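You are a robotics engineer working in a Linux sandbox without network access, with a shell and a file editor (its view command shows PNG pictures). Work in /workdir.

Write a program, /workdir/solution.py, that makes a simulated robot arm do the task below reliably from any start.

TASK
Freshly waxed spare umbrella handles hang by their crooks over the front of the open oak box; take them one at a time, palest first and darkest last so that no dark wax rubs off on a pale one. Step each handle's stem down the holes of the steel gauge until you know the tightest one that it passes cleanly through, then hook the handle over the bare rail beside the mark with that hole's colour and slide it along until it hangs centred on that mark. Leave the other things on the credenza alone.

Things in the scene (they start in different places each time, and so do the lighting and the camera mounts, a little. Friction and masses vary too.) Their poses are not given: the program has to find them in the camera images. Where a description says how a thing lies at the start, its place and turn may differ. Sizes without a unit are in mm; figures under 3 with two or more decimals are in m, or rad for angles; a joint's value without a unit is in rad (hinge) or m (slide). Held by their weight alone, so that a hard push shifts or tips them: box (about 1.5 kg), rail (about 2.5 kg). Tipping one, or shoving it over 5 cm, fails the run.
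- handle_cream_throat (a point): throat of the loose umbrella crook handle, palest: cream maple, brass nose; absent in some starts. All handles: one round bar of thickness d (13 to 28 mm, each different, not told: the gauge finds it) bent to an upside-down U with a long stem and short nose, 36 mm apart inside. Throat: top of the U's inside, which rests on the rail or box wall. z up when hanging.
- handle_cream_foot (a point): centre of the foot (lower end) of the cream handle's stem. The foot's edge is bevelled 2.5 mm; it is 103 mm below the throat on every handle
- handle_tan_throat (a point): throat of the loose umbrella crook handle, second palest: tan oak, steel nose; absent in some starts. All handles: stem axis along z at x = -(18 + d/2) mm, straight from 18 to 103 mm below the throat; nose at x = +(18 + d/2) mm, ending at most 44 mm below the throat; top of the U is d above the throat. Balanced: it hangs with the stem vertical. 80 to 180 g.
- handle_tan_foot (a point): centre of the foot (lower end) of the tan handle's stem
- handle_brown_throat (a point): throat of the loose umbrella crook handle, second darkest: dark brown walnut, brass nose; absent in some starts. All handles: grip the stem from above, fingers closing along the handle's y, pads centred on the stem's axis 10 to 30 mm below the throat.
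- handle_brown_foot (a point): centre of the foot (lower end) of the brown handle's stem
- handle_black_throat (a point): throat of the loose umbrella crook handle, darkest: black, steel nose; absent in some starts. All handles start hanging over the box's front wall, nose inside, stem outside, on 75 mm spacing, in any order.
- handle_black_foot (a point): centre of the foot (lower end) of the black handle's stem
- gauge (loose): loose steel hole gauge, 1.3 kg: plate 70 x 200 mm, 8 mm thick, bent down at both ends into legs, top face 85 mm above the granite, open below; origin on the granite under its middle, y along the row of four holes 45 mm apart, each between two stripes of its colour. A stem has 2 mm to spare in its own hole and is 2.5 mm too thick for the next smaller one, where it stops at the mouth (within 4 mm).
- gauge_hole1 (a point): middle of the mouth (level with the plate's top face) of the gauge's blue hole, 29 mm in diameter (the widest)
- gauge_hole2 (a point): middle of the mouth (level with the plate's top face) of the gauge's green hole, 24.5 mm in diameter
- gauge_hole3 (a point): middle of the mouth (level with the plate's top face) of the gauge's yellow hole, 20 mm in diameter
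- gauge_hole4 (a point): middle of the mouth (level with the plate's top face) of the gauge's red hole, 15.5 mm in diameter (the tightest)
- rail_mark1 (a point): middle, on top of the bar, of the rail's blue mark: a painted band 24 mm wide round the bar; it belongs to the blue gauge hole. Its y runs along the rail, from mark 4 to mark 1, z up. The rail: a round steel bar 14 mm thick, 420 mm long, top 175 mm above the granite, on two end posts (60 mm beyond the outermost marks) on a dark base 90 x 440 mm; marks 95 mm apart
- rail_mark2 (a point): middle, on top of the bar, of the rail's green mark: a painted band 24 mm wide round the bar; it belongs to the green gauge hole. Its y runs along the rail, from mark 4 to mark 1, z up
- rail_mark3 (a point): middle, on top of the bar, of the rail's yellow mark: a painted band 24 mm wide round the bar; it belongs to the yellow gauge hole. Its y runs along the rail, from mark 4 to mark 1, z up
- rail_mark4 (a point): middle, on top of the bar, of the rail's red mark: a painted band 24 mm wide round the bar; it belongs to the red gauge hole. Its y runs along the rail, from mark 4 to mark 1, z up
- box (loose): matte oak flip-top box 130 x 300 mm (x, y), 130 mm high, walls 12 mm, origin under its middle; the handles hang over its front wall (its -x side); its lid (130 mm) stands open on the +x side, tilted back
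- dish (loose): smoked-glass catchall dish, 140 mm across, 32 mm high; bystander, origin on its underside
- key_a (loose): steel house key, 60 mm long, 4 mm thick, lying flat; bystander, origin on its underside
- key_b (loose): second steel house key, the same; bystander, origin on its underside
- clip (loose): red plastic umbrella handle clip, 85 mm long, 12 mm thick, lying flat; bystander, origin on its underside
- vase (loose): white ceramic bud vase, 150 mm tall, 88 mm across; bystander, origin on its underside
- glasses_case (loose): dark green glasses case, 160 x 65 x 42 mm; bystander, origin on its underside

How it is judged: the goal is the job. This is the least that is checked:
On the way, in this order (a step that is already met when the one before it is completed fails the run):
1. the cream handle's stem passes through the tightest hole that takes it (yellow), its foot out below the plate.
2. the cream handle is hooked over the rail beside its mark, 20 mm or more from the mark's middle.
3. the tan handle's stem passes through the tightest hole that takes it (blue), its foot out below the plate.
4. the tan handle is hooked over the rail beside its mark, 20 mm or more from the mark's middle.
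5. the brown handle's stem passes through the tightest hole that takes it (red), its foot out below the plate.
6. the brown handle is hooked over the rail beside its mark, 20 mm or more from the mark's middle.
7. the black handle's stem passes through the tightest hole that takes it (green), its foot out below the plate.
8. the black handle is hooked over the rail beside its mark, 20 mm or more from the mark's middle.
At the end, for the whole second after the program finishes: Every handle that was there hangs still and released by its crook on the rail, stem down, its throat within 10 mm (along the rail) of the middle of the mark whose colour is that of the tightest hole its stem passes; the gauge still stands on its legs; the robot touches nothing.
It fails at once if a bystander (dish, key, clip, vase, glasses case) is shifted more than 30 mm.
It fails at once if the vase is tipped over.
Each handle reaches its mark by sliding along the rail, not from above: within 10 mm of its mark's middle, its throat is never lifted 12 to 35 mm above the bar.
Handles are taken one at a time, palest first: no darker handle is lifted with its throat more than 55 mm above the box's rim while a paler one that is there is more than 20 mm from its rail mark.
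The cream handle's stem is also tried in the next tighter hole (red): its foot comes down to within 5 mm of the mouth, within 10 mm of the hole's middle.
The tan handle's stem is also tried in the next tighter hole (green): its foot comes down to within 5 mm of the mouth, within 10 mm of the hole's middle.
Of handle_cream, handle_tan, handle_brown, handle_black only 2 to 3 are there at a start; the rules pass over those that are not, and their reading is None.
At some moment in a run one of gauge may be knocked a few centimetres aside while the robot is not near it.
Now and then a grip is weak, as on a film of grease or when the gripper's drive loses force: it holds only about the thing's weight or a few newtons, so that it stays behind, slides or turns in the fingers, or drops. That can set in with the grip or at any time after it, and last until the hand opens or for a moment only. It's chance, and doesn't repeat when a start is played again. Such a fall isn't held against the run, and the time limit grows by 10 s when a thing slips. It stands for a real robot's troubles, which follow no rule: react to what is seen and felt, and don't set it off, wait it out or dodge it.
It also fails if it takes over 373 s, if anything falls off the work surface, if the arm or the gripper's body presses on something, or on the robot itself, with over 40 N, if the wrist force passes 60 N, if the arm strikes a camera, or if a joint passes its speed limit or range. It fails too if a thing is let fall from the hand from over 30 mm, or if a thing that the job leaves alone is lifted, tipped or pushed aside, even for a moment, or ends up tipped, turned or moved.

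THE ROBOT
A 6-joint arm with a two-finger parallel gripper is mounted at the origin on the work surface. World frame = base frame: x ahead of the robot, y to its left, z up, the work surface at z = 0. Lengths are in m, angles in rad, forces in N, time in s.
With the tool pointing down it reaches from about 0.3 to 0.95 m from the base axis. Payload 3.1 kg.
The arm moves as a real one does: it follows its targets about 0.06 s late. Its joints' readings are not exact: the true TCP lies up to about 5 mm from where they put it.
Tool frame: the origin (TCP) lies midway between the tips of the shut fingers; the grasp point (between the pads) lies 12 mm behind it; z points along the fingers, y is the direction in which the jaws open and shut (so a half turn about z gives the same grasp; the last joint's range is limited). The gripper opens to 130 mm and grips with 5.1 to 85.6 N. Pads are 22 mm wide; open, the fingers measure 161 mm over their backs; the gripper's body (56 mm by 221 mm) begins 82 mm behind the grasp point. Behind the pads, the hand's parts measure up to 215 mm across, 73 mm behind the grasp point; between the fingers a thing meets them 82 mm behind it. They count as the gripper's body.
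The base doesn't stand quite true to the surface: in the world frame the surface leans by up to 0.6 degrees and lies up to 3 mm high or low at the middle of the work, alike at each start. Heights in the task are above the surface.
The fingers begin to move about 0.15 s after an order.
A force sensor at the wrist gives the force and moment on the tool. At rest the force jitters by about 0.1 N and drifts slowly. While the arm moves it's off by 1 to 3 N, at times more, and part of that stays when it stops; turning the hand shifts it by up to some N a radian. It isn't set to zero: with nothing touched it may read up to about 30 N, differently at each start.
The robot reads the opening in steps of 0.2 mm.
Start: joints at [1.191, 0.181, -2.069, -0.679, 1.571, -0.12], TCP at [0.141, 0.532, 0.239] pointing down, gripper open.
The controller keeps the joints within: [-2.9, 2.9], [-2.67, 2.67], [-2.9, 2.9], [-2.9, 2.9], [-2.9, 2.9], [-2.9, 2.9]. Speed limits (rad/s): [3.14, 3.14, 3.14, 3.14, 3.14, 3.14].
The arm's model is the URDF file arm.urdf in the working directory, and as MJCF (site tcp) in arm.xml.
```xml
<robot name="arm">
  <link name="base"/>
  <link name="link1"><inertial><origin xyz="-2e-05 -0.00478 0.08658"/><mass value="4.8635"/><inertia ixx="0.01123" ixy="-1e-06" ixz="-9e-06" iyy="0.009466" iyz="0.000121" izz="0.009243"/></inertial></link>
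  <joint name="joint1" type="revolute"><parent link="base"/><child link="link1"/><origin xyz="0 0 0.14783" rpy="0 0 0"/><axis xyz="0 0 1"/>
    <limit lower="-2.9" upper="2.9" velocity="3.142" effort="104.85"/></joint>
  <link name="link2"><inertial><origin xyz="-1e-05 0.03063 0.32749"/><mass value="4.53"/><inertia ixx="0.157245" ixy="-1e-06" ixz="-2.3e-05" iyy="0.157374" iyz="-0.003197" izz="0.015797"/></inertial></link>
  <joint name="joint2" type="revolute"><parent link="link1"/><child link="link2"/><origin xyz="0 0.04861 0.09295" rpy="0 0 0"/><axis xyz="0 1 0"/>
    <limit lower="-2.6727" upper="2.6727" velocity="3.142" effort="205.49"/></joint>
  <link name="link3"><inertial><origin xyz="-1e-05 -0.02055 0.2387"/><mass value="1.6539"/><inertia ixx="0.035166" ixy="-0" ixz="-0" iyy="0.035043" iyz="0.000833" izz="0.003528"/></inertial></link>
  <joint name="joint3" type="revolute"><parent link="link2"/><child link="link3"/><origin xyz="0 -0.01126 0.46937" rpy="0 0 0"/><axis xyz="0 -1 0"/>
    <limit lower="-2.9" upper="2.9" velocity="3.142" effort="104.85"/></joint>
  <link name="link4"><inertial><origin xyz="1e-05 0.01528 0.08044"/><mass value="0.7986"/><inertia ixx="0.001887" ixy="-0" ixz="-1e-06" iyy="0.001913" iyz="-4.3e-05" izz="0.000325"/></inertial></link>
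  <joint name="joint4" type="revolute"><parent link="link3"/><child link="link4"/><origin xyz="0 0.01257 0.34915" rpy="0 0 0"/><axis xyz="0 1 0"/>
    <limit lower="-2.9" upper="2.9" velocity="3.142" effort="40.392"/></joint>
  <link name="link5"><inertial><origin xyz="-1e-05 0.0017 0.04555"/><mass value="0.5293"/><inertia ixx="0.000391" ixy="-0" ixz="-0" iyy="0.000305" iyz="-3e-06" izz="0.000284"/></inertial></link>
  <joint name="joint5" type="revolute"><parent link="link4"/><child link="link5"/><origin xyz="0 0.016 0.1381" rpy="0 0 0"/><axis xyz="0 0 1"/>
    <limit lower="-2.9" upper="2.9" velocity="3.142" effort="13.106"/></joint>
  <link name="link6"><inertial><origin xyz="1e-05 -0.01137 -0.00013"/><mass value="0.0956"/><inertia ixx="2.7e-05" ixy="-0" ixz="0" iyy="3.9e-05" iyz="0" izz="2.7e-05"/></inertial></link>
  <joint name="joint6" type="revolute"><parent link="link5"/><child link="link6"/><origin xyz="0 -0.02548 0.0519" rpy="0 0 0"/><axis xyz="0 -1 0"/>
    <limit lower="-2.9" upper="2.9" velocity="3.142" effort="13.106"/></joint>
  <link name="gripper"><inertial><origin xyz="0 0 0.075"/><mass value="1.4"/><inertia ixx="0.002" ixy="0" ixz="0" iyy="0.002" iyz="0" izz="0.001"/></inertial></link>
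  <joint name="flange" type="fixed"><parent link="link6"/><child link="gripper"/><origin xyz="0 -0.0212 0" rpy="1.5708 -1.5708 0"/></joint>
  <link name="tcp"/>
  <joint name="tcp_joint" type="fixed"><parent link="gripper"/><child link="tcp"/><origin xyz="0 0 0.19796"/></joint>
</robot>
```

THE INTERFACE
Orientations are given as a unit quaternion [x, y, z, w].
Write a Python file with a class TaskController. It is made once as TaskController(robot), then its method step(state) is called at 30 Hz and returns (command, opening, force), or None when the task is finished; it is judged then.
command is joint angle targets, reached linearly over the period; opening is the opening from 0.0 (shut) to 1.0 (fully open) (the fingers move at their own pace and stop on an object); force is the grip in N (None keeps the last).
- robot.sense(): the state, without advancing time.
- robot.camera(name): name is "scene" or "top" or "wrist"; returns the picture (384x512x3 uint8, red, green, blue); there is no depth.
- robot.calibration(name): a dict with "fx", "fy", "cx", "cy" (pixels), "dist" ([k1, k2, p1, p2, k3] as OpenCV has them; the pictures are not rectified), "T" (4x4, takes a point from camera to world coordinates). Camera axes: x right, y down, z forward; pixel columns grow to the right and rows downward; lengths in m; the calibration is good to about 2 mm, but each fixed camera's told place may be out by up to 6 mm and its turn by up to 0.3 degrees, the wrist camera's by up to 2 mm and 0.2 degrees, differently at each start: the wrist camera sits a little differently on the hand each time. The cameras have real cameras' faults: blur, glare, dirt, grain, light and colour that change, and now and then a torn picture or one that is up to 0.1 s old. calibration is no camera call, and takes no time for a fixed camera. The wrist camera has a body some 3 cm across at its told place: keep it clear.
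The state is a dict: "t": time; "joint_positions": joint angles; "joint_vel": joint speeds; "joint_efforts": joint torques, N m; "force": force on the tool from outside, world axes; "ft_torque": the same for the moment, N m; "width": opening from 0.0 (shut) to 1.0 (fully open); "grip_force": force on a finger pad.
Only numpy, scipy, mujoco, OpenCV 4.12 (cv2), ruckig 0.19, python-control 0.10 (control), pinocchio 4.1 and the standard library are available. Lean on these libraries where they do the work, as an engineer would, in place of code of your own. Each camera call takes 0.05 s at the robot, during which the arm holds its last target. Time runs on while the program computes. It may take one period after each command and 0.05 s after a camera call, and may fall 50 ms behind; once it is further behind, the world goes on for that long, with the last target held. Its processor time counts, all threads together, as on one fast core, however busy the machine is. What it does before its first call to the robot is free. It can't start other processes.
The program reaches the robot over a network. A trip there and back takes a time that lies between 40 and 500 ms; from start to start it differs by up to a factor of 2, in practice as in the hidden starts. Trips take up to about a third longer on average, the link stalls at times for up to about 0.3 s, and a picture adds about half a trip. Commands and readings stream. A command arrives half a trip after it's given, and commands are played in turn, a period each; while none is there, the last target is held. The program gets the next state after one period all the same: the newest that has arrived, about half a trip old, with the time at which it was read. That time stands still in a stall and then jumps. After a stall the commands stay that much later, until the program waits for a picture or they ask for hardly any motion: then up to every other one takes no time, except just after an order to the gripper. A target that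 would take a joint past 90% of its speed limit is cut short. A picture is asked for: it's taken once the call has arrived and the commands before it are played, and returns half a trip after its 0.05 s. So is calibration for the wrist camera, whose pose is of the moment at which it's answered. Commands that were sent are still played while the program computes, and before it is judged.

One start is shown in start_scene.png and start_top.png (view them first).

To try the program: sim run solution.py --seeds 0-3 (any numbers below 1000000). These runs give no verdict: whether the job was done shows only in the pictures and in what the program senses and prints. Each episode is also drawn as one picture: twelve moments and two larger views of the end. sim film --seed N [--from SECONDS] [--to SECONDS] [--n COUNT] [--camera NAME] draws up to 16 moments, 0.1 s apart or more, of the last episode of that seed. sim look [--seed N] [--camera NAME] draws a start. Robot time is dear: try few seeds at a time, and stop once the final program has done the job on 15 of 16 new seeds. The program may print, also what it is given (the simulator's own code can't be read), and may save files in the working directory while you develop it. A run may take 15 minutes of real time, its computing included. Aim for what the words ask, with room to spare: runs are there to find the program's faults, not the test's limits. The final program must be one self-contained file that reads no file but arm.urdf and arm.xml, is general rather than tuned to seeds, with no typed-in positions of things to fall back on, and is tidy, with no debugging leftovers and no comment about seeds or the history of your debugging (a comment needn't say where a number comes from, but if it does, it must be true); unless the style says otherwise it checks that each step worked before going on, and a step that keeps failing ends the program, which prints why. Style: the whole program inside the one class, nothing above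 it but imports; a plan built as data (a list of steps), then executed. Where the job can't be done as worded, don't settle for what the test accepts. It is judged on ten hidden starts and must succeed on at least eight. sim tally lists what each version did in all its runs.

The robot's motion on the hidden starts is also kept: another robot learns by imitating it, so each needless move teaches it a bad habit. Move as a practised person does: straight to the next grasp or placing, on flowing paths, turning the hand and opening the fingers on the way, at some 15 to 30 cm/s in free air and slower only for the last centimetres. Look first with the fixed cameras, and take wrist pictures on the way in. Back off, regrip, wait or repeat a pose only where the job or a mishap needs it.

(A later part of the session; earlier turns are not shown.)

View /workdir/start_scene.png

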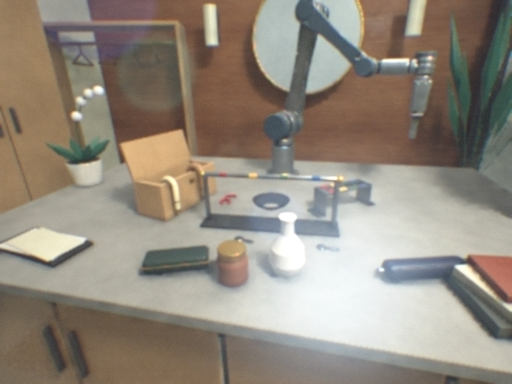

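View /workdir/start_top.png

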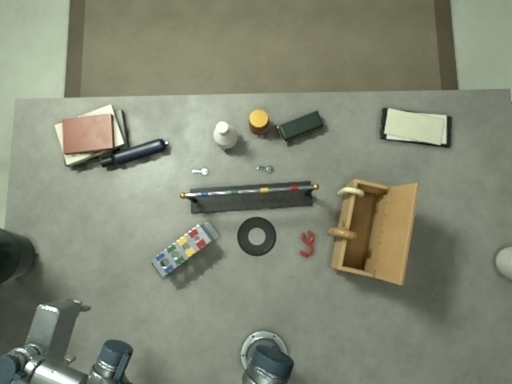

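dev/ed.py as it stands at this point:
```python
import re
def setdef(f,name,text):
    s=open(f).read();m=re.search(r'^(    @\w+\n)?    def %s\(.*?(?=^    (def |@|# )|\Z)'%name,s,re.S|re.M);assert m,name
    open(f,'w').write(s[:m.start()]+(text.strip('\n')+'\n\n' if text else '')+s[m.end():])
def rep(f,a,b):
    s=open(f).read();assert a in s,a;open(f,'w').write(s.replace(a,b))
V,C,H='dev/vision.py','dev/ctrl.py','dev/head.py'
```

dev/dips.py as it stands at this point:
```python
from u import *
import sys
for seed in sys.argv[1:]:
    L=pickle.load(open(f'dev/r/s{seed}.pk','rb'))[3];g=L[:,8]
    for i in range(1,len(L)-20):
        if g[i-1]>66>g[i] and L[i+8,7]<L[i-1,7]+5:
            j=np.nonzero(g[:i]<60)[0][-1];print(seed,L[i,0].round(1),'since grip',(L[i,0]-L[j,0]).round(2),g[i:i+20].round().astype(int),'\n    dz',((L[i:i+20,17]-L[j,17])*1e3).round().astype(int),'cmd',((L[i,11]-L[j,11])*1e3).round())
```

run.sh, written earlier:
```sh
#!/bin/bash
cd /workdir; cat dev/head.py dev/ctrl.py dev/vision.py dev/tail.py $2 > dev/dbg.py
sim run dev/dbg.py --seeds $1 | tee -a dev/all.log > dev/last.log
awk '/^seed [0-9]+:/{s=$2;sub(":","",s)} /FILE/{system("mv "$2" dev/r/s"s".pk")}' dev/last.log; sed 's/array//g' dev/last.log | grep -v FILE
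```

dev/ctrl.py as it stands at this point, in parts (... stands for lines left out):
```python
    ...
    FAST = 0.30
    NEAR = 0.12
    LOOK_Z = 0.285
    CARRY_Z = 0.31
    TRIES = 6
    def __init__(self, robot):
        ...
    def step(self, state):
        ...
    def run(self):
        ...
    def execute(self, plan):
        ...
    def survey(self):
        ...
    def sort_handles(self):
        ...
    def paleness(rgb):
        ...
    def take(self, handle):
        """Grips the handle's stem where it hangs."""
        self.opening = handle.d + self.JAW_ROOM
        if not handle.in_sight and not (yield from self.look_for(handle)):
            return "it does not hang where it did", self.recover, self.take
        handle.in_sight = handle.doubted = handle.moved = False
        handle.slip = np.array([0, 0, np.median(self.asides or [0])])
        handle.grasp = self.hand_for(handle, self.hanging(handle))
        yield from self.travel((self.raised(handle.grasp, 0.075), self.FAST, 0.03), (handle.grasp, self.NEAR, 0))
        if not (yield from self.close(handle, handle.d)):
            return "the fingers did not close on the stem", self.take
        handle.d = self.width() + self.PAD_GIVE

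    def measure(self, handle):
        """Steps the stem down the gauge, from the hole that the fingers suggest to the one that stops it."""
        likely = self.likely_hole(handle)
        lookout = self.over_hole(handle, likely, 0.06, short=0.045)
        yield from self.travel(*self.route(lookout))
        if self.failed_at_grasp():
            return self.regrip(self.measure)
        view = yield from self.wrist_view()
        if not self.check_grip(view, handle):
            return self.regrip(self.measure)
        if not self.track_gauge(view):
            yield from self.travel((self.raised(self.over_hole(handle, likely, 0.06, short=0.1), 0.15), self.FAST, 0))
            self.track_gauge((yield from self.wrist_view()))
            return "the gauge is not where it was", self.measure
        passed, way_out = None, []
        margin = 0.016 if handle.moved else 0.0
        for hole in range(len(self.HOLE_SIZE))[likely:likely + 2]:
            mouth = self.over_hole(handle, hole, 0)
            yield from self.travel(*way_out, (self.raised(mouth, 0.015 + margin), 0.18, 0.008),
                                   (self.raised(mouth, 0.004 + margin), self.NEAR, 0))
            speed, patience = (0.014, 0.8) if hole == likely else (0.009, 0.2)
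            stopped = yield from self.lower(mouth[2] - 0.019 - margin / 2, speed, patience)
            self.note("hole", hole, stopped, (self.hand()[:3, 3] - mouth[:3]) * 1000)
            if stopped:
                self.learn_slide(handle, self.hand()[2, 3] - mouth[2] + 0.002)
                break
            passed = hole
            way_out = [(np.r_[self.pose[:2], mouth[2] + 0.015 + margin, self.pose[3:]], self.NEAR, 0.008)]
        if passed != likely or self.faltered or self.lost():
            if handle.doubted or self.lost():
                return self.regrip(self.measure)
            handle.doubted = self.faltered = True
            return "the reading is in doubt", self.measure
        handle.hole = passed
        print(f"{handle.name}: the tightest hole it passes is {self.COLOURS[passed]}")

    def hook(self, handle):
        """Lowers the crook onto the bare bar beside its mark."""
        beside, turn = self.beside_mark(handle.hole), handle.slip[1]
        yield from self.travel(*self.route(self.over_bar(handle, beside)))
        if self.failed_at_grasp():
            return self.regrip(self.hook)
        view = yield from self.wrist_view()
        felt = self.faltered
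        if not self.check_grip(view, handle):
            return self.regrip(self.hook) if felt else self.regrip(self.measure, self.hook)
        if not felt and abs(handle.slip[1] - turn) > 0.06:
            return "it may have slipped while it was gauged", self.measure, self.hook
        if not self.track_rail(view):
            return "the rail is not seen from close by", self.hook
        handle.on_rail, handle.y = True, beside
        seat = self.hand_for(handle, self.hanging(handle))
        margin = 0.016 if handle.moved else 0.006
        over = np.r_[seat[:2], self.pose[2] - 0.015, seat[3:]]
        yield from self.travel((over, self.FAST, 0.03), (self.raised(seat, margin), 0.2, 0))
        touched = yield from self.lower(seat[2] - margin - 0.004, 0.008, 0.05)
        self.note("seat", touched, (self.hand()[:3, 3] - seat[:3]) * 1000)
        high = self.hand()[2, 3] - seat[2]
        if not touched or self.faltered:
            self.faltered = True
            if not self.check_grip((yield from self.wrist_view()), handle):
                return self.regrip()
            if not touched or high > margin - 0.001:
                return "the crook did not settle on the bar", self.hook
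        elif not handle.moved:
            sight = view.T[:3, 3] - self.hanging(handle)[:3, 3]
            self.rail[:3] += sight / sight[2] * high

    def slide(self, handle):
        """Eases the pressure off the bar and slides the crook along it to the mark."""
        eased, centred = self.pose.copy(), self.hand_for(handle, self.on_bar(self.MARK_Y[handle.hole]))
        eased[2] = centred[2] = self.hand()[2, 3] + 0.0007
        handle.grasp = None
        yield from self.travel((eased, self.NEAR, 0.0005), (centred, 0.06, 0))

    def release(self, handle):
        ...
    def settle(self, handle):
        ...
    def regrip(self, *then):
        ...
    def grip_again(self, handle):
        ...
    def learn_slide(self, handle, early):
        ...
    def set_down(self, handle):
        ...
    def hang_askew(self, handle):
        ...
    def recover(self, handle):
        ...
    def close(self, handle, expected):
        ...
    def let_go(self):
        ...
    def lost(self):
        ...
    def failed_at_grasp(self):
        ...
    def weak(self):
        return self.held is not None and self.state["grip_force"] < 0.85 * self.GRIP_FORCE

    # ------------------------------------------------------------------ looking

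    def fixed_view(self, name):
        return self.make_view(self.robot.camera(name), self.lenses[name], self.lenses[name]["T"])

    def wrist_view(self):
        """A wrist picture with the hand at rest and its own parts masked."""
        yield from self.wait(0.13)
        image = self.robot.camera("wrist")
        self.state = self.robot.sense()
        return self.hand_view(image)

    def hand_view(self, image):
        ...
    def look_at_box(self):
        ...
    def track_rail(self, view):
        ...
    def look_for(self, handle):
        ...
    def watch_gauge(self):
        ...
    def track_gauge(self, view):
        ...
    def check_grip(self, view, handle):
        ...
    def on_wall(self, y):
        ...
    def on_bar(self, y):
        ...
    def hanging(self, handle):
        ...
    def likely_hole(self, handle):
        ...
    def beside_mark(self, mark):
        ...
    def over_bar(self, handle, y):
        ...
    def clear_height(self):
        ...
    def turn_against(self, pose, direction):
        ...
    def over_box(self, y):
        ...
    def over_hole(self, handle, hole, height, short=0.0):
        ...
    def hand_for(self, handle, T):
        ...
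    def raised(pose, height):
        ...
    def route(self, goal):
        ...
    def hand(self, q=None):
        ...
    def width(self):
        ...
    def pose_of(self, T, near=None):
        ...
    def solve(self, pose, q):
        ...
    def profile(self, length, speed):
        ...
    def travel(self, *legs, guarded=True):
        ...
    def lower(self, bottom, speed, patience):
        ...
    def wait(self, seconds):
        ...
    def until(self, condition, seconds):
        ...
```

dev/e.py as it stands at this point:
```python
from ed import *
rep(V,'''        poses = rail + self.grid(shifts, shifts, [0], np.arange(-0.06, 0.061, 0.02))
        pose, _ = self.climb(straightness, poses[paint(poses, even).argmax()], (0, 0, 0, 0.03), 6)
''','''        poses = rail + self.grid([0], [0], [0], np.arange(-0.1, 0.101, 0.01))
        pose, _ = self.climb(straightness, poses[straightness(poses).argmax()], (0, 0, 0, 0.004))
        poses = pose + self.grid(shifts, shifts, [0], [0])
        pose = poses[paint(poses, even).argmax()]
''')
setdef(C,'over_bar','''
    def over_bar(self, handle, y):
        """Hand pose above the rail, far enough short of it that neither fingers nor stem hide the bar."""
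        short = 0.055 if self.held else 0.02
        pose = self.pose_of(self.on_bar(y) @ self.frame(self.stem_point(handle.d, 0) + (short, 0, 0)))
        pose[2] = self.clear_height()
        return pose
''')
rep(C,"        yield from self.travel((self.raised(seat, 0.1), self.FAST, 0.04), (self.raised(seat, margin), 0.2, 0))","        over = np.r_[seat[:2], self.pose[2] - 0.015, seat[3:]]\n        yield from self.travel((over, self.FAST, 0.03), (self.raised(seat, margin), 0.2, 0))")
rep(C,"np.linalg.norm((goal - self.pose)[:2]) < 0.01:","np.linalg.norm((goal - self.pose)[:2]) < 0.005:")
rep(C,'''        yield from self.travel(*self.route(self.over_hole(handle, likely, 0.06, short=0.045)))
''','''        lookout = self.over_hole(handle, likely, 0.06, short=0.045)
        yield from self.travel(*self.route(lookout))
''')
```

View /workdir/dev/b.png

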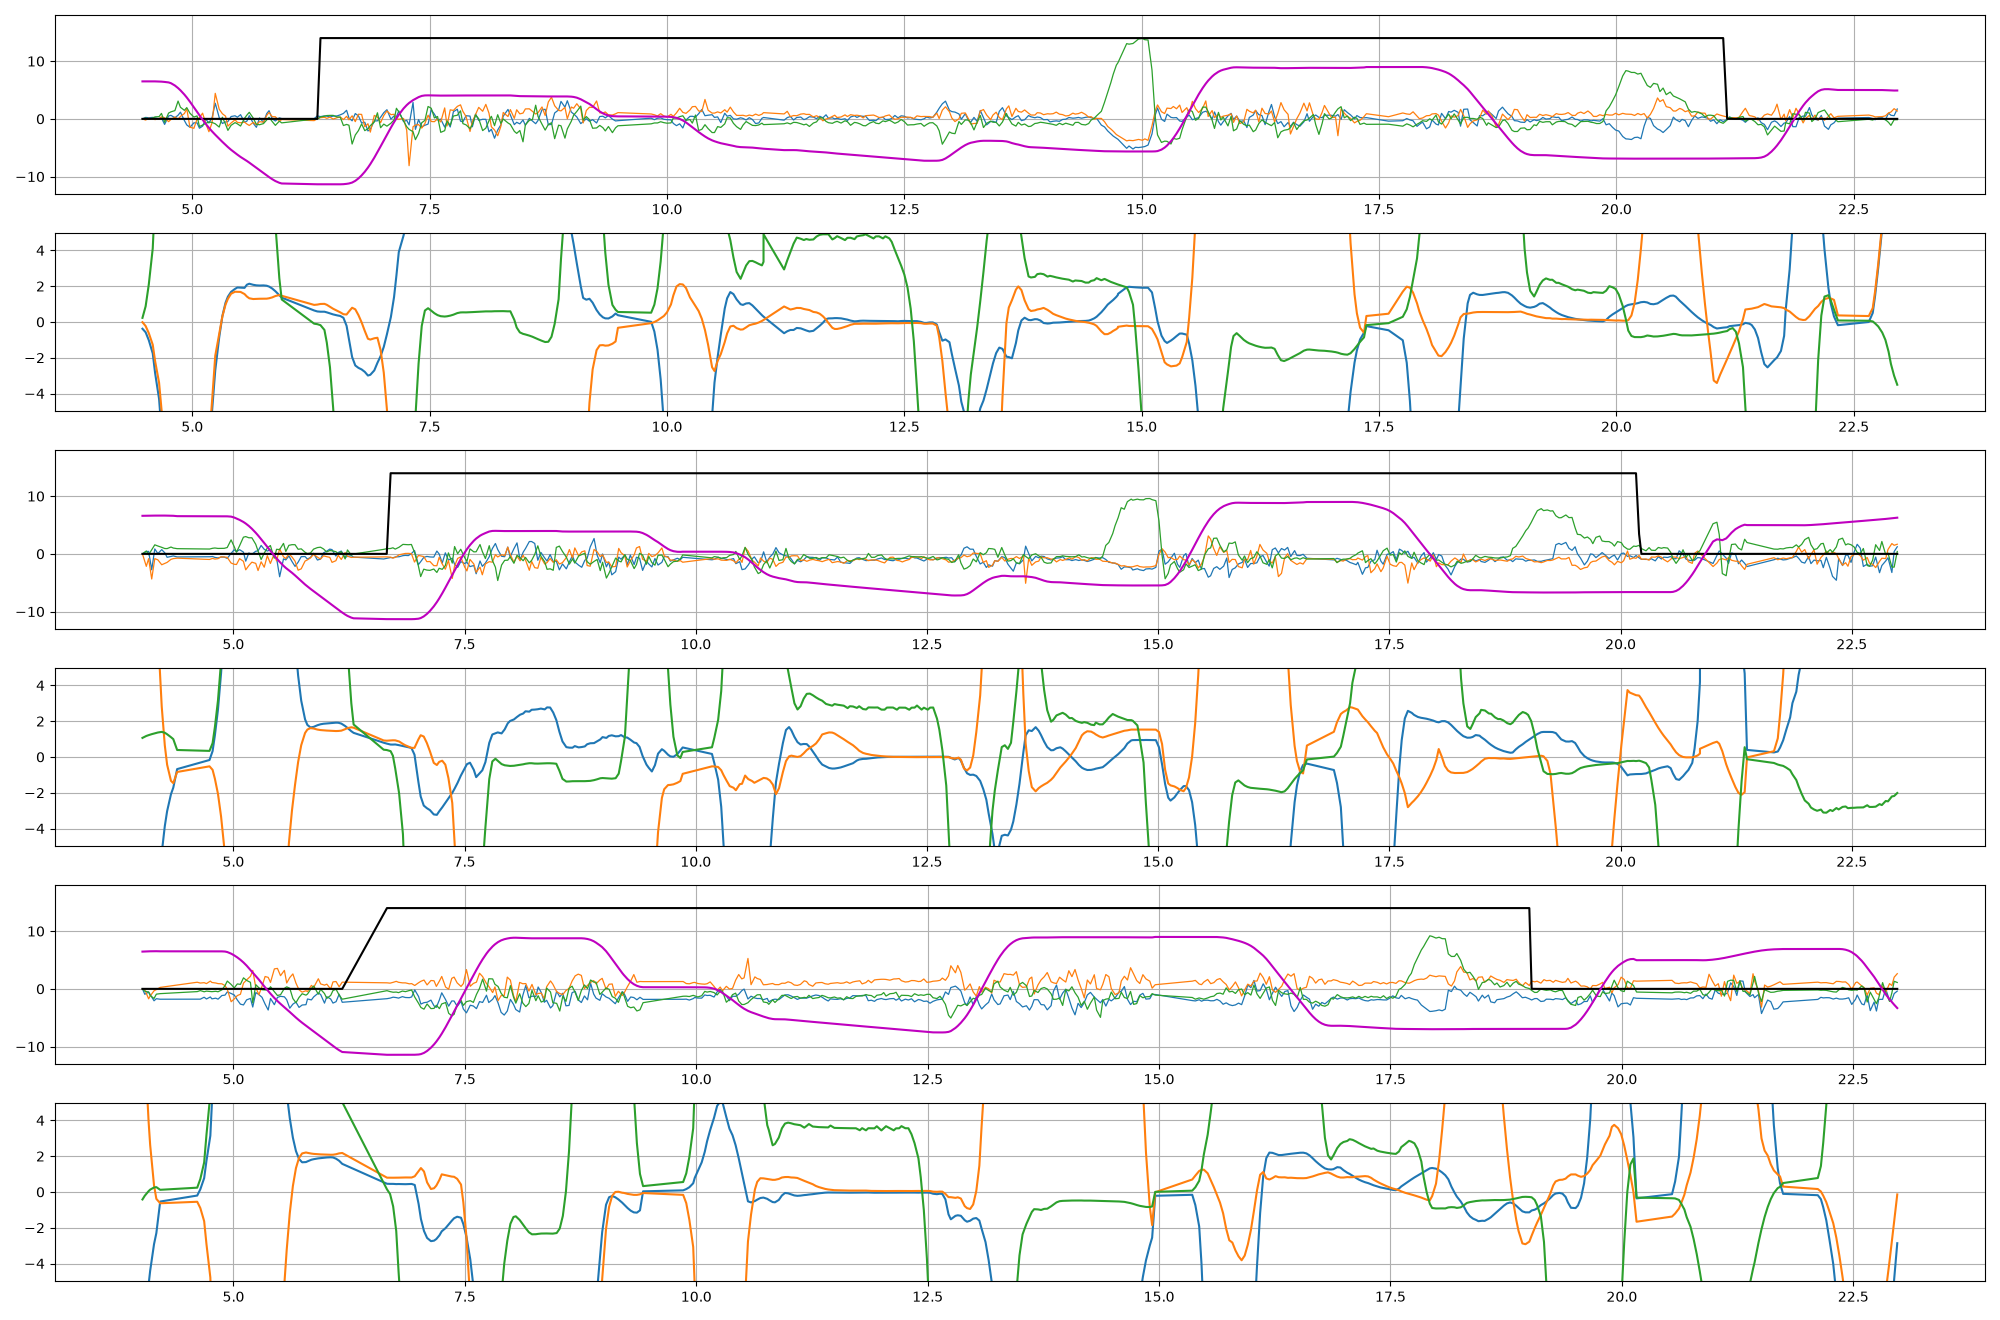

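```bash
cd /workdir; cat > dev/e.py <<'E'
from ed import *
rep(C,'''        elif not handle.moved:
            sight = view.T[:3, 3] - self.hanging(handle)[:3, 3]
            self.rail[:3] += sight / sight[2] * high
''','')
rep(C,'''(eased, self.NEAR, 0.0005), (centred, 0.06, 0))
''','''(eased, self.NEAR, 0.0005), (0.2 * eased + 0.8 * centred, 0.05, 0.0005),
                               (centred, 0.015, 0))
        yield from self.until(lambda: np.linalg.norm(self.hand()[:2, 3] - centred[:2]) < 0.002, 0.6)
''')
rep(C,"self.FAST, 0.03), (handle.grasp, self.NEAR, 0))","self.FAST, 0.03),\n                               (self.raised(handle.grasp, 0.012), 0.18, 0.002), (handle.grasp, 0.04, 0))")
rep(C,'''            passed = hole
''','''            gauge, match = self.fit_edges((yield from self.wrist_view(0)), self.gauge_edges(), self.gauge, (4, 2))
            self.note("in hole", (gauge - self.gauge) * 1000, match)
            if match < 0.45 or np.linalg.norm((gauge - self.gauge)[:2]) > 0.005:
                break
            passed = hole
''')
rep(C,"def wrist_view(self):","def wrist_view(self, calm=0.13):")
rep(C,"self.wait(0.13)","self.wait(calm)")
rep(C,"margin = 0.016 if handle.moved else 0.0\n","margin = 0.01 if handle.moved else 0.0\n")
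rep(C,"margin = 0.016 if handle.moved else 0.006","margin = 0.015 if handle.moved else 0.007")
E
python dev/e.py; time dev/run.sh 12-19 | grep -v -e ' box \[' -e ' grip 0' -e 'on bar' -e drawn -e printed; python dev/dips.py 4 8 9 11 12 13 14 15 16 17 18 19
```

```text
seed 12: ran (87.31 s, 2.16 s of it while the program computed)
  peaks (forces smoothed over 0.04 s; joint_speed as a share of its limit): {'wrist_N': 24.15, 'joint_speed': 0.6}
      0.1 [0.61, 0.31, 0.42]
      5.1 [([  0.117 ,   0.0255,   0.5924, 153.    , 122.    ,  97.    ]), ([ 0.036 ,  0.021 ,  0.5867, 46.    , 46.    , 49.    ]), ([-0.115 ,  0.0135,  0.5206, 85.    , 59.    , 54.    ])]
      11.7 held [ 0.      0.03   -0.0003] 0.6828
      11.7 gauge [0.3811 0.3616 0.0086 4.4827] 0.9808
      14.1 hole 0 True [ 2.6415  1.7351 -0.8974]
    14.1 s, measure (handle 1): the reading is in doubt
      15.6 held [ 0.      0.03   -0.0003] 0.7138
      15.6 slip [ 0.001   0.024  -0.0003] 0.6459
      15.6 gauge [0.4    0.393  0.009  4.4819] 0.9904
      19.5 hole 0 False [  0.0637  -0.1322 -21.4127]
      19.8 in hole [ 0.0071 -0.6499 -1.0082 -2.7735] 0.9111
      23.5 hole 1 True [ 0.6848  0.5204 -4.6245]
    handle 1: the tightest hole it passes is blue
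      26.1 held [-0.0016  0.034  -0.0005] 0.5592
      26.1 rail [ 0.5106 -0.0533  0.0054  0.0859] 1.2868
      29.5 seat True [ 0.5214 -0.0297  1.6062]
      32.6 rail [ 0.5103 -0.0546  0.0054  0.0869] 0.8037
      32.6 hung 0.0025
      35.1 [([ 0.036 ,  0.021 ,  0.5881, 40.    , 39.    , 40.    ]), ([-0.116 ,  0.0135,  0.461 , 75.    , 48.    , 42.    ])]
      40.9 held [ 0.     -0.004  -0.0005] 0.7564
      40.9 gauge [0.4001 0.3923 0.0095 4.4802] 0.9615
      43.5 hole 3 False [ -0.0261   0.025  -16.4612]
      43.8 in hole [-0.2753  0.0299 -0.6834 -3.3924] 0.9524
    handle 2: the tightest hole it passes is red
      47.3 held [ 0.     -0.004  -0.0009] 0.7117
      47.3 rail [ 0.512  -0.0538  0.0054  0.0849] 1.2758
      49.8 seat True [ 0.4343 -0.5489  0.8484]
      53.0 rail [ 0.5116 -0.0536  0.0054  0.0839] 1.3299
      53.0 hung 0.0
      54.8 [([ 0.035 ,  0.021 ,  0.6104, 44.    , 44.    , 45.    ])]
    57.3 s, measure (handle 3): the grip is weak
      63.1 held [0.     0.059  0.0005] 0.7502
      63.1 slip [0.002  0.059  0.0005] 0.6869
      63.1 gauge [0.4005 0.3919 0.0087 4.4804] 0.9808
      67.0 hole 1 False [ -0.5317  -0.4681 -21.2407]
      67.3 in hole [-0.3121  0.5298 -0.3726  1.2115] 0.963
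      71.5 hole 2 True [ 1.5194  1.1935 -4.712 ]
    handle 3: the tightest hole it passes is green
      74.4 held [-0.0007  0.064   0.0004] 0.6363
      74.4 rail [ 0.5112 -0.0544  0.0054  0.0859] 1.3018
      78.0 seat True [ 0.3937 -0.2857 -0.2869]
      81.1 rail [ 0.5105 -0.0549  0.0054  0.0859] 0.9617
      81.1 hung -0.0015
      85.7 still 4.6 [[ 0 -1  0  0  0 -1 -1 -1 -1 -1  0 -1  0]
     [ 0  7 18 11  2  8 14  6  8 12 10 10 11]]
    Done: every handle hangs on its mark.
seed 13: ran (98.46 s, 1.82 s of it while the program computed)
  peaks (forces smoothed over 0.04 s; joint_speed as a share of its limit): {'wrist_N': 12.41, 'joint_speed': 0.38}
      0.1 [0.65, 0.1, 0.28]
      4.4 [([-0.108 ,  0.021 ,  0.6998, 43.    , 43.    , 44.    ]), ([  0.11  ,   0.018 ,   0.6116, 207.    , 208.    , 186.    ])]
      12.2 held [0.     0.025  0.0018] 0.0862
    12.2 s, measure (handle 1): it is not held truly
      16.4 held [0.     0.091  0.0003] 0.5385
      16.4 slip [0.     0.091  0.0003] 0.5385
      16.4 rail [0.6984 0.045  0.0052 0.0192] 1.5722
      20.5 askew 0.091 True [  0.5061  -0.0326 -10.5374]
      22.6 rail [0.6982 0.0441 0.0052 0.0172] 1.6308
      25.2 still 2.6667 [[  0  -3  -3  -3  -2  -2  -2  -2]
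     [  0 -21 -21 -21 -11 -11 -13 -13]]
      32.1 held [ 0.      0.025  -0.0008] 0.088
    32.1 s, measure (handle 1): it is not held truly
      36.3 held [ 0.     -0.093   0.0005] 0.4911
      36.3 slip [ 0.006 -0.106  0.001] 0.4989
      36.3 rail [0.6984 0.0447 0.0052 0.0192] 1.5851
      41.0 askew -0.106 True [  0.64     0.034  -14.2566]
      43.0 rail [0.6981 0.044  0.0052 0.0172] 1.6082
      44.1 still 1.0583 [[ 0  2  1  1]
     [ 0 -2 -1 -1]]
    46.5 s, measure (handle 1): the grip is weak
      53.0 held [0.     0.043  0.0011] 0.0979
    53.0 s, measure (handle 1): it is not held truly
      57.1 held [0.     0.007  0.0009] 0.5773
      57.1 rail [0.6984 0.0446 0.0052 0.0192] 1.5671
      61.4 askew 0.0035 True [  0.5781  -0.0613 -11.1658]
      63.3 rail [0.6979 0.0441 0.0052 0.0182] 1.6794
      68.4 still 5.1084 [[ 0  3  4  3  1  2  3  1  3  2  3  3  3  3  3  3]
     [ 0 12 26 24  1  9 17  4 15 13 14 17 12 15 15 15]]
      75.3 held [ 0.      0.02   -0.0006] 0.1014
    75.3 s, measure (handle 1): it is not held truly
      79.6 held [ 0.     -0.14    0.0006] 0.4237
      79.6 slip [ 0.0135 -0.165   0.0016] 0.4286
      79.6 rail [0.6984 0.0448 0.0052 0.0192] 1.5759
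      84.8 askew -0.165 True [  0.5754  -0.0665 -20.1322]
      86.8 rail [0.6981 0.044  0.0052 0.0182] 1.6155
      90.2 still 3.4083 [[  0   0   1   3   1   1   1   1   1   1]
     [  0 -19 -12  11   1  -3   3   1   0   0]]
      97.1 held [ 0.      0.022  -0.0008] 0.1058
    97.1 s, measure (handle 1): it is not held truly
    Stopped: measure (handle 1) cannot be done: it is not held truly
seed 14: ran (73.08 s, 1.61 s of it while the program computed)
  peaks (forces smoothed over 0.04 s; joint_speed as a share of its limit): {'wrist_N': 15.89, 'joint_speed': 0.42}
      0.1 [0.6, 0.34, 0.38]
      4.9 [([ 0.114 ,  0.0135,  0.6854, 66.    , 38.    , 31.    ]), ([-0.037 ,  0.021 ,  0.6677, 38.    , 34.    , 34.    ]), ([ -0.113 ,   0.024 ,   0.5171, 142.    , 114.    ,  82.    ])]
      11.2 held [0.     0.008  0.0008] 0.6974
      11.2 gauge [0.4598 0.3284 0.0073 4.9767] 1.0
      13.9 hole 0 False [  0.0192  -0.0228 -16.6951]
      14.2 in hole [-0.3217  0.1195 -0.1666  0.6547] 0.9318
      16.5 hole 1 True [ 0.7514  0.6545 -2.9476]
    handle 1: the tightest hole it passes is blue
      19.2 held [0.     0.009  0.0005] 0.6746
      19.2 rail [ 0.5337 -0.1039  0.0044  0.0865] 1.1548
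      21.8 seat True [ 0.5583 -0.0796  0.7556]
      24.9 rail [ 0.533  -0.1053  0.0044  0.0825] 0.686
      24.9 hung 0.003
      27.5 [([ 0.114 ,  0.0135,  0.6788, 65.    , 36.    , 32.    ]), ([-0.038 ,  0.021 ,  0.6191, 34.    , 33.    , 32.    ])]
      29.2 gauge moved [ 0.4662  0.2881 -0.      4.988 ] 0.3386
      34.0 held [ 0.     -0.014  -0.0001] 0.7193
      34.0 gauge [0.473  0.2822 0.0078 4.9792] 0.9615
      36.7 hole 3 False [  0.0084  -0.0058 -16.6925]
      37.0 in hole [-0.183  -0.0402  0.6409 -2.4146] 0.9405
    handle 2: the tightest hole it passes is red
      40.2 held [ 0.     -0.012   0.0003] 0.6771
      40.2 rail [ 0.5341 -0.1046  0.0044  0.0865] 1.3559
      42.8 seat True [ 0.497  -0.8039  0.2637]
      46.0 rail [ 0.5339 -0.1031  0.0044  0.0885] 1.2466
      46.0 hung 0.0005
      47.6 [([-0.037 ,  0.021 ,  0.6958, 41.    , 39.    , 40.    ])]
      53.7 held [0.     0.011  0.0006] 0.7774
      53.7 gauge [0.4729 0.2817 0.0073 4.9798] 0.9808
      56.3 hole 1 False [  0.0217  -0.0263 -16.2225]
      56.6 in hole [-0.3711  0.2501 -0.673  -1.1999] 0.9474
      59.0 hole 2 True [ 1.0093  0.5028 -3.1127]
    handle 3: the tightest hole it passes is green
      61.7 held [0.     0.008  0.0003] 0.7135
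      61.7 rail [ 0.5345 -0.1044  0.0044  0.0865] 1.3738
      64.2 seat True [ 0.497  -0.2563  0.9879]
      67.3 rail [ 0.5331 -0.1049  0.0044  0.0855] 1.0134
      67.3 hung 0.0015
      71.4 still 4.0583 [[ 0 -1  1  2  0 -1  2  0  0  0  1]
     [ 0  4 15 12  0  7 17 12 11 11 13]]
    Done: every handle hangs on its mark.
seed 15: ran (81.65 s, 2.04 s of it while the program computed)
  peaks (forces smoothed over 0.04 s; joint_speed as a share of its limit): {'wrist_N': 20.69, 'joint_speed': 0.41}
      0.1 [0.64, 0.33, 0.4]
      4.9 [([-0.117 ,  0.021 ,  0.7018, 38.    , 35.    , 36.    ]), ([  0.109 ,   0.027 ,   0.6371, 157.    , 117.    ,  84.    ]), ([-0.034 ,  0.0135,  0.4855, 82.    , 45.    , 37.    ])]
      11.9 held [ 0.     0.001 -0.001] 0.4932
      11.9 gauge [0.495  0.4017 0.0095 2.6512] 0.9712
      14.5 hole 0 False [ -0.042    0.0341 -16.1209]
      14.7 in hole [ 0.7917 -1.1929 -0.2395 -1.1207] 0.9022
      17.0 hole 1 True [ 1.0676 -0.5563 -3.3348]
    handle 1: the tightest hole it passes is blue
      19.3 held [ 0.      0.01   -0.0018] 0.5187
      19.3 rail [ 0.5956 -0.0021  0.0059  0.019 ] 1.3559
      21.8 seat True [0.4613 0.0873 1.298 ]
      24.7 rail [ 0.5945 -0.0029  0.0059  0.02  ] 0.7486
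      24.7 hung -0.0005
      27.3 [([-0.117 ,  0.021 ,  0.6671, 43.    , 39.    , 40.    ]), ([-0.034 ,  0.0135,  0.5231, 87.    , 49.    , 41.    ])]
      34.1 held [ 0.     -0.004  -0.0019] 0.412
      34.1 gauge [0.4362 0.3932 0.0076 2.6467] 0.5673
      35.5 gauge [0.4244 0.3923 0.0078 2.6534] 0.8846
    35.5 s, measure (handle 2): the gauge is not where it was
      37.1 held [ 0.      0.003  -0.0015] 0.474
      37.1 gauge [0.4242 0.3912 0.0082 2.6521] 0.9615
      39.7 hole 3 False [  0.0003   0.0148 -16.0976]
      39.9 in hole [ 0.1145 -0.2821 -1.0616 -0.7777] 0.9524
    handle 2: the tightest hole it passes is red
      43.2 held [ 0.     -0.001  -0.0021] 0.6336
      43.2 rail [ 0.5962 -0.0023  0.0059  0.018 ] 1.1414
      45.8 seat True [ 0.5558 -0.1458  0.3432]
      48.7 rail [ 0.596  -0.0019  0.0059  0.017 ] 1.1257
      48.7 hung -0.0005
      50.5 [([-0.117 ,  0.021 ,  0.5758, 42.    , 39.    , 40.    ])]
      56.2 held [ 0.     -0.009  -0.0015] 0.5243
      56.2 slip [ 0.0125  0.111  -0.0018] 0.4936
      56.2 gauge [0.4243 0.391  0.0094 2.6554] 0.9712
      60.2 hole 1 True [  1.3432   1.8747 -13.6834]
    60.2 s, measure (handle 3): the reading is in doubt
      61.6 held [ 0.0008  0.195  -0.002 ] 0.7077
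      61.6 slip [ 0.0043  0.178  -0.0018] 0.6435
      61.6 gauge [0.4246 0.3905 0.0094 2.6549] 0.9904
      65.3 hole 1 False [  0.0246  -0.0127 -21.04  ]
      65.5 in hole [ 0.3154 -0.612  -0.9176  2.6931] 0.9375
      69.4 hole 2 True [ 0.0699  0.7688 -6.6884]
    handle 3: the tightest hole it passes is green
      72.2 held [-0.0004  0.192  -0.0015] 0.6669
      72.2 rail [ 0.5958 -0.0025  0.0059  0.021 ] 1.0336
      75.5 seat True [0.4757 0.0244 2.2398]
      79.1 rail [ 0.5949 -0.0029  0.0059  0.02  ] 0.9348
      79.1 hung -0.0055
      80.1 still 1.0083 [[0 1 1 1]
     [0 0 0 0]]
    Done: every handle hangs on its mark.
seed 16: ran (56.33 s, 1.18 s of it while the program computed)
  peaks (forces smoothed over 0.04 s; joint_speed as a share of its limit): {'wrist_N': 21.14, 'joint_speed': 0.64}
      0.1 [0.59, 0.37, 0.42]
      5.0 [([-0.035 ,  0.0195,  0.6826, 33.    , 32.    , 32.    ]), ([  0.039 ,   0.018 ,   0.6087, 188.    , 186.    , 164.    ])]
      11.4 held [0.    0.011 0.   ] 0.7072
      11.4 gauge [0.4514 0.381  0.0086 4.4101] 0.9423
      14.0 hole 2 False [ -0.0849   0.0991 -16.4581]
      14.2 in hole [-0.4491  0.3166 -0.4118  0.5486] 0.9231
      16.5 hole 3 True [ 0.6659  0.998  -2.8029]
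    handle 1: the tightest hole it passes is yellow
      19.8 held [0.    0.014 0.   ] 0.6091
      19.8 rail [ 0.5514 -0.119   0.0054 -0.028 ] 1.7881
      22.4 seat True [ 0.3769 -0.3209  0.2303]
      25.4 rail [ 0.5509 -0.1186  0.0054 -0.025 ] 1.5424
      25.4 hung -0.001
      27.1 [([-0.035 ,  0.0195,  0.7281, 47.    , 47.    , 48.    ])]
      33.4 held [ 0.      0.02   -0.0003] 0.7743
      33.4 gauge [0.4515 0.381  0.0084 4.4133] 0.9135
      36.1 hole 1 False [ -0.004    0.014  -16.3426]
      36.4 in hole [-0.2579  0.4957  0.2261 -0.7783] 0.8701
      38.8 hole 2 True [ 0.5745  0.7146 -2.2247]
    handle 2: the tightest hole it passes is green
      42.0 held [ 0.      0.019  -0.0003] 0.7924
      42.0 rail [ 0.5518 -0.1178  0.0054 -0.029 ] 1.4103
      44.5 seat True [ 0.4283 -0.2065  0.8471]
      47.7 rail [ 0.5503 -0.1194  0.0054 -0.028 ] 1.1685
      47.7 hung 0.003
      54.8 still 7.0834 [[ 0  5  6  4  5  3  4  3  5  5  5  4  5  4  5  5  5  6  5  5  5  5  5]
     [ 0 37 22 29 21  5 34  9 19 17 23 28 19 24 20 24 21 18 25 19 20 19 21]]
    Done: every handle hangs on its mark.
seed 17: ran (49.89 s, 1.02 s of it while the program computed)
  peaks (forces smoothed over 0.04 s; joint_speed as a share of its limit): {'wrist_N': 19.38, 'joint_speed': 0.45}
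      0.1 [0.63, 0.25, 0.39]
      4.8 [([  0.114 ,   0.018 ,   0.7182, 173.    , 178.    , 160.    ]), ([ -0.043,   0.027,   0.567, 127.   , 107.   ,  81.   ])]
      11.6 held [ 0.      0.012  -0.0005] 0.7043
      11.6 gauge [0.4666 0.2896 0.008  2.6217] 0.9135
      14.3 hole 2 False [  0.2533  -0.3344 -16.313 ]
      14.6 in hole [ 0.4081 -0.5885 -0.2887 -0.9753] 0.9103
      16.9 hole 3 True [ 1.269  -0.2535 -2.6685]
    handle 1: the tightest hole it passes is yellow
      19.3 held [ 0.      0.013  -0.0003] 0.614
      19.3 rail [0.5923 0.0954 0.0055 6.2085] 1.4593
      21.9 seat True [0.5038 0.0334 0.8834]
      24.9 rail [0.5914 0.0954 0.0055 6.2085] 1.2895
      24.9 hung 0.002
      27.2 [([ -0.043 ,   0.0255,   0.6049, 132.    , 113.    ,  86.    ])]
      28.9 gauge moved [ 0.4276  0.2518 -0.      2.6142] 0.2648
      33.0 held [ 0.     -0.005  -0.0006] 0.7363
      33.0 gauge [0.434  0.2474 0.0092 2.6212] 0.9231
      35.7 hole 0 False [  0.0563  -0.0539 -16.4394]
      35.9 in hole [ 0.6241 -1.2729 -0.6406  0.3917] 0.8913
      38.4 hole 1 True [ 1.6274 -0.5759 -4.5778]
    handle 2: the tightest hole it passes is blue
      40.5 held [ 0.     -0.002  -0.0008] 0.676
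      40.5 rail [0.591  0.0955 0.0055 6.2065] 0.9299
      42.9 seat True [0.8453 0.1498 2.132 ]
      45.9 rail [0.5903 0.0948 0.0055 6.2065] 0.6538
      45.9 hung 0.001
      48.3 still 2.35 [[0 0 2 3 3 3 2]
     [0 3 2 6 3 3 5]]
    Done: every handle hangs on its mark.
seed 18: ran (79.95 s, 1.37 s of it while the program computed)
  peaks (forces smoothed over 0.04 s; joint_speed as a share of its limit): {'wrist_N': 21.14, 'joint_speed': 0.39}
      0.1 [0.6, 0.3, 0.28]
      5.4 [([ 0.041 ,  0.0195,  0.6251, 29.    , 29.    , 33.    ]), ([-0.11  ,  0.0135,  0.59  , 32.    , 20.    , 21.    ]), ([  0.114 ,   0.0255,   0.5599, 106.    ,  78.    ,  57.    ])]
    8.2 s, measure (handle 1): the grip is weak
      14.2 held [0.     0.099  0.0013] 0.439
      14.2 slip [0.0045 0.084  0.001 ] 0.4705
      14.2 gauge [0.3511 0.3449 0.0088 1.978 ] 0.9615
      18.0 hole 0 False [  0.623   -0.7558 -21.2398]
      18.3 in hole [-0.7211  0.2074  0.5249  2.1253] 0.9462
      22.6 hole 1 True [ 1.9076  1.3442 -8.1583]
    handle 1: the tightest hole it passes is blue
      25.5 held [-0.0017  0.148   0.001 ] 0.5808
      25.5 rail [ 0.6909 -0.0106  0.006   6.291 ] 1.2907
      29.1 seat True [ 0.4801 -0.0102 -0.2127]
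      32.4 rail [ 0.6902 -0.0117  0.006   6.29  ] 0.6881
      32.4 hung 0.001
      35.3 [([ 0.042 ,  0.021 ,  0.6487, 22.    , 23.    , 25.    ]), ([-0.11  ,  0.0135,  0.5382, 40.    , 25.    , 26.    ])]
      37.0 gauge moved [ 0.4118  0.3528 -0.      1.9897] 0.303
      41.4 held [ 0.    -0.001  0.   ] 0.7048
      41.4 gauge [0.4112 0.3476 0.0079 1.9789] 0.9327
      44.0 hole 3 False [  0.0262   0.006  -16.3237]
      44.4 in hole [-0.6969  0.0269 -0.2027 -0.2832] 0.9302
    handle 2: the tightest hole it passes is red
      47.7 held [ 0.      0.002  -0.0003] 0.7466
      47.7 rail [ 0.6924 -0.0102  0.006   6.292 ] 1.0849
      50.4 seat True [ 0.5802 -0.1395  0.5563]
      53.6 rail [ 0.692  -0.0103  0.006   6.291 ] 1.0052
      53.6 hung 0.004
      55.8 [([ 0.042 ,  0.0195,  0.6677, 22.    , 23.    , 24.    ])]
      61.9 held [0.     0.002  0.0015] 0.6596
      61.9 gauge [0.4103 0.3469 0.0083 1.9768] 0.9904
      64.6 hole 1 False [  0.0438  -0.0478 -16.3417]
      64.9 in hole [-0.552  -0.2076  0.8846 -3.3806] 0.9333
      67.6 hole 2 True [ 0.9195  0.198  -3.2263]
    handle 3: the tightest hole it passes is green
      70.5 held [0.    0.014 0.   ] 0.616
      70.5 rail [ 0.6915 -0.0112  0.006   6.29  ] 0.8886
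      73.1 seat True [0.477  0.1251 0.5392]
      76.8 rail [ 0.6913 -0.0128  0.006   6.29  ] 1.014
      76.8 hung -0.0035
      78.2 still 1.4 [[ 0  1  1  2]
     [ 0 -1 -1 -2]]
    Done: every handle hangs on its mark.
seed 19: ran (71.67 s, 1.32 s of it while the program computed)
  peaks (forces smoothed over 0.04 s; joint_speed as a share of its limit): {'wrist_N': 12.3, 'joint_speed': 0.6}
      0.1 [0.67, 0.35, 0.39]
      4.5 [([  0.112 ,   0.018 ,   0.5684, 213.    , 209.    , 191.    ]), ([-0.111 ,  0.0225,  0.5498, 41.    , 43.    , 43.    ]), ([  0.039 ,   0.027 ,   0.5407, 165.    , 133.    , 109.    ])]
      10.5 held [ 0.     0.024 -0.001] 0.4694
      10.5 gauge [0.5158 0.383  0.0078 2.3333] 0.9519
      13.2 hole 2 False [  0.0073  -0.0027 -16.108 ]
      13.3 in hole [-0.9148  0.5286 -1.1484  2.5867] 0.9259
      15.6 hole 3 True [-0.2305  0.4733 -3.1411]
    handle 1: the tightest hole it passes is yellow
      18.5 held [ 0.     0.026 -0.001] 0.4948
      18.5 rail [0.6365 0.0882 0.0044 0.0999] 1.4787
      21.0 seat True [0.4696 0.0115 0.5216]
      24.5 rail [0.6361 0.0879 0.0044 0.1019] 1.3128
      24.5 hung 0.0015
      26.2 [([-0.112 ,  0.0195,  0.5383, 44.    , 45.    , 46.    ]), ([  0.039,   0.027,   0.538, 159.   , 126.   ,  95.   ])]
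      31.8 held [ 0.     0.003 -0.001] 0.6779
      31.8 gauge [0.5161 0.383  0.008  2.3345] 0.9615
      34.3 hole 0 False [ -0.0603   0.0884 -16.2274]
      34.5 in hole [-0.6845 -0.2139 -0.2616 -3.5131] 0.908
      36.8 hole 1 True [ 0.413   0.3673 -3.3786]
    handle 2: the tightest hole it passes is blue
      39.7 held [ 0.      0.009  -0.0013] 0.6084
      39.7 rail [0.635  0.0883 0.0044 0.0969] 0.8622
      42.0 seat True [0.5009 0.3032 1.7127]
      45.0 rail [0.6346 0.0869 0.0044 0.0999] 0.383
      45.0 hung 0.0025
      47.3 [([-0.111 ,  0.021 ,  0.5237, 51.    , 55.    , 64.    ])]
      53.0 held [ 0.     -0.02   -0.0008] 0.691
      53.0 gauge [0.5161 0.3832 0.0077 2.3354] 0.9615
      55.6 hole 1 False [ -0.1213   0.1683 -16.2297]
      55.8 in hole [-0.1383 -0.2162 -0.4786  0.3229] 0.9189
      58.1 hole 2 True [ 0.4908  0.5983 -2.4603]
    handle 3: the tightest hole it passes is green
      61.0 held [ 0.     -0.02   -0.0018] 0.686
      61.0 rail [0.6369 0.0878 0.0044 0.0989] 1.0586
      63.5 seat True [0.6674 0.0578 2.1533]
      66.5 rail [0.6359 0.0874 0.0044 0.0969] 0.8393
      66.5 hung 0.0005
      70.1 still 3.6417 [[0 0 0 0 0 0 0 0 1 0 0 0 0]
     [0 4 0 0 5 5 0 4 6 4 1 2 4]]
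    Done: every handle hangs on its mark.
8 run
4 7.0 since grip 0.23 [29 14 11 11 70 70 70 70 70 70 70 70 70 70 70 70 70 70 70 70] 
    dz [ 0  0  1  1  3  7 11 15 20 25 28 31 34 35 36 35 35 35 34 33] cmd 12.0
4 8.4 since grip 1.37 [ 0  0  0  0  0 70 70 70 70 70 70 70 70 70 70 70 70 70 70 70] 
    dz [ 1  0  0 -1 -1 -1 -1 -1 -1 -1 -1 -1 -1 -1 -1  1  4  9 13 22] cmd -24.0
4 57.8 since grip 2.47 [29 12 70 70 70 70 70 70 70 70 70 70 70 70 70 70 70 70 70 70] 
    dz [153 153 153 153 152 151 148 145 143 139 136 132 129 125 122 121 120 120 120 120] cmd 150.0
12 57.0 since grip 0.2 [39 12  8  7  6  6  6 70 70 70 70 70 70 70 70 70 70 70 70 70] 
    dz [ 0  0  0  0  0  0  2  4  6 11 15 18 21 24 26 27 27 27 27 27] cmd 8.0
12 58.4 since grip 1.17 [ 0  0  0  0  0 70 70 70 70 70 70 70 70 70 70 70 70 70 70 70] 
    dz [ 0 -1 -1 -2 -2 -2 -2 -2 -2 -2 -2 -2 -2 -2 -2 -2 -1  2  5 11] cmd -25.0
13 46.2 since grip 0.19 [29  8  6  5  5  5 70 70 70 70 70 70 70 70 70 70 70 70 70 70] 
    dz [ 0  0  0  0  0  1  3  6 10 14 18 21 23 25 27 27 27 27 27 27] cmd 8.0
13 47.6 since grip 1.17 [ 0  0  0  0  0 71 70 70 70 70 70 70 70 70 70 70 70 70 70 70] 
    dz [ 1  0  0 -1 -1 -1 -1 -1 -1 -1 -1 -1 -1 -1 -1  0  2  6 10 17] cmd -23.0
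15 54.3 since grip 1.81 [52 17 11 70 70 70 70 70 70 70 70 70 70 70 70 70 70 70 70 70] 
    dz [152 152 152 152 152 152 152 152 152 151 151 150 150 150 150 150 150 150 150 150] cmd 152.0
18 7.8 since grip 0.23 [27 23 23 22 22 22 22 22 70 70 70 70 70 70 70 70 70 70 70 70] 
    dz [ 0  0  0  0  0  0  1  3  6 11 16 19 25 29 32 33 35 35 35 35] cmd 12.0
18 9.4 since grip 1.33 [ 0  0  0  0  0  0  0 70 70 70 70 70 70 70 70 70 70 70 70 70] 
    dz [-1 -2 -2 -3 -3 -3 -3 -3 -3 -3 -3 -3 -3 -3 -3 -3 -3 -3 -3 -3] cmd -34.0

real	9m57.823s
user	0m0.103s
sys	0m0.077s
```

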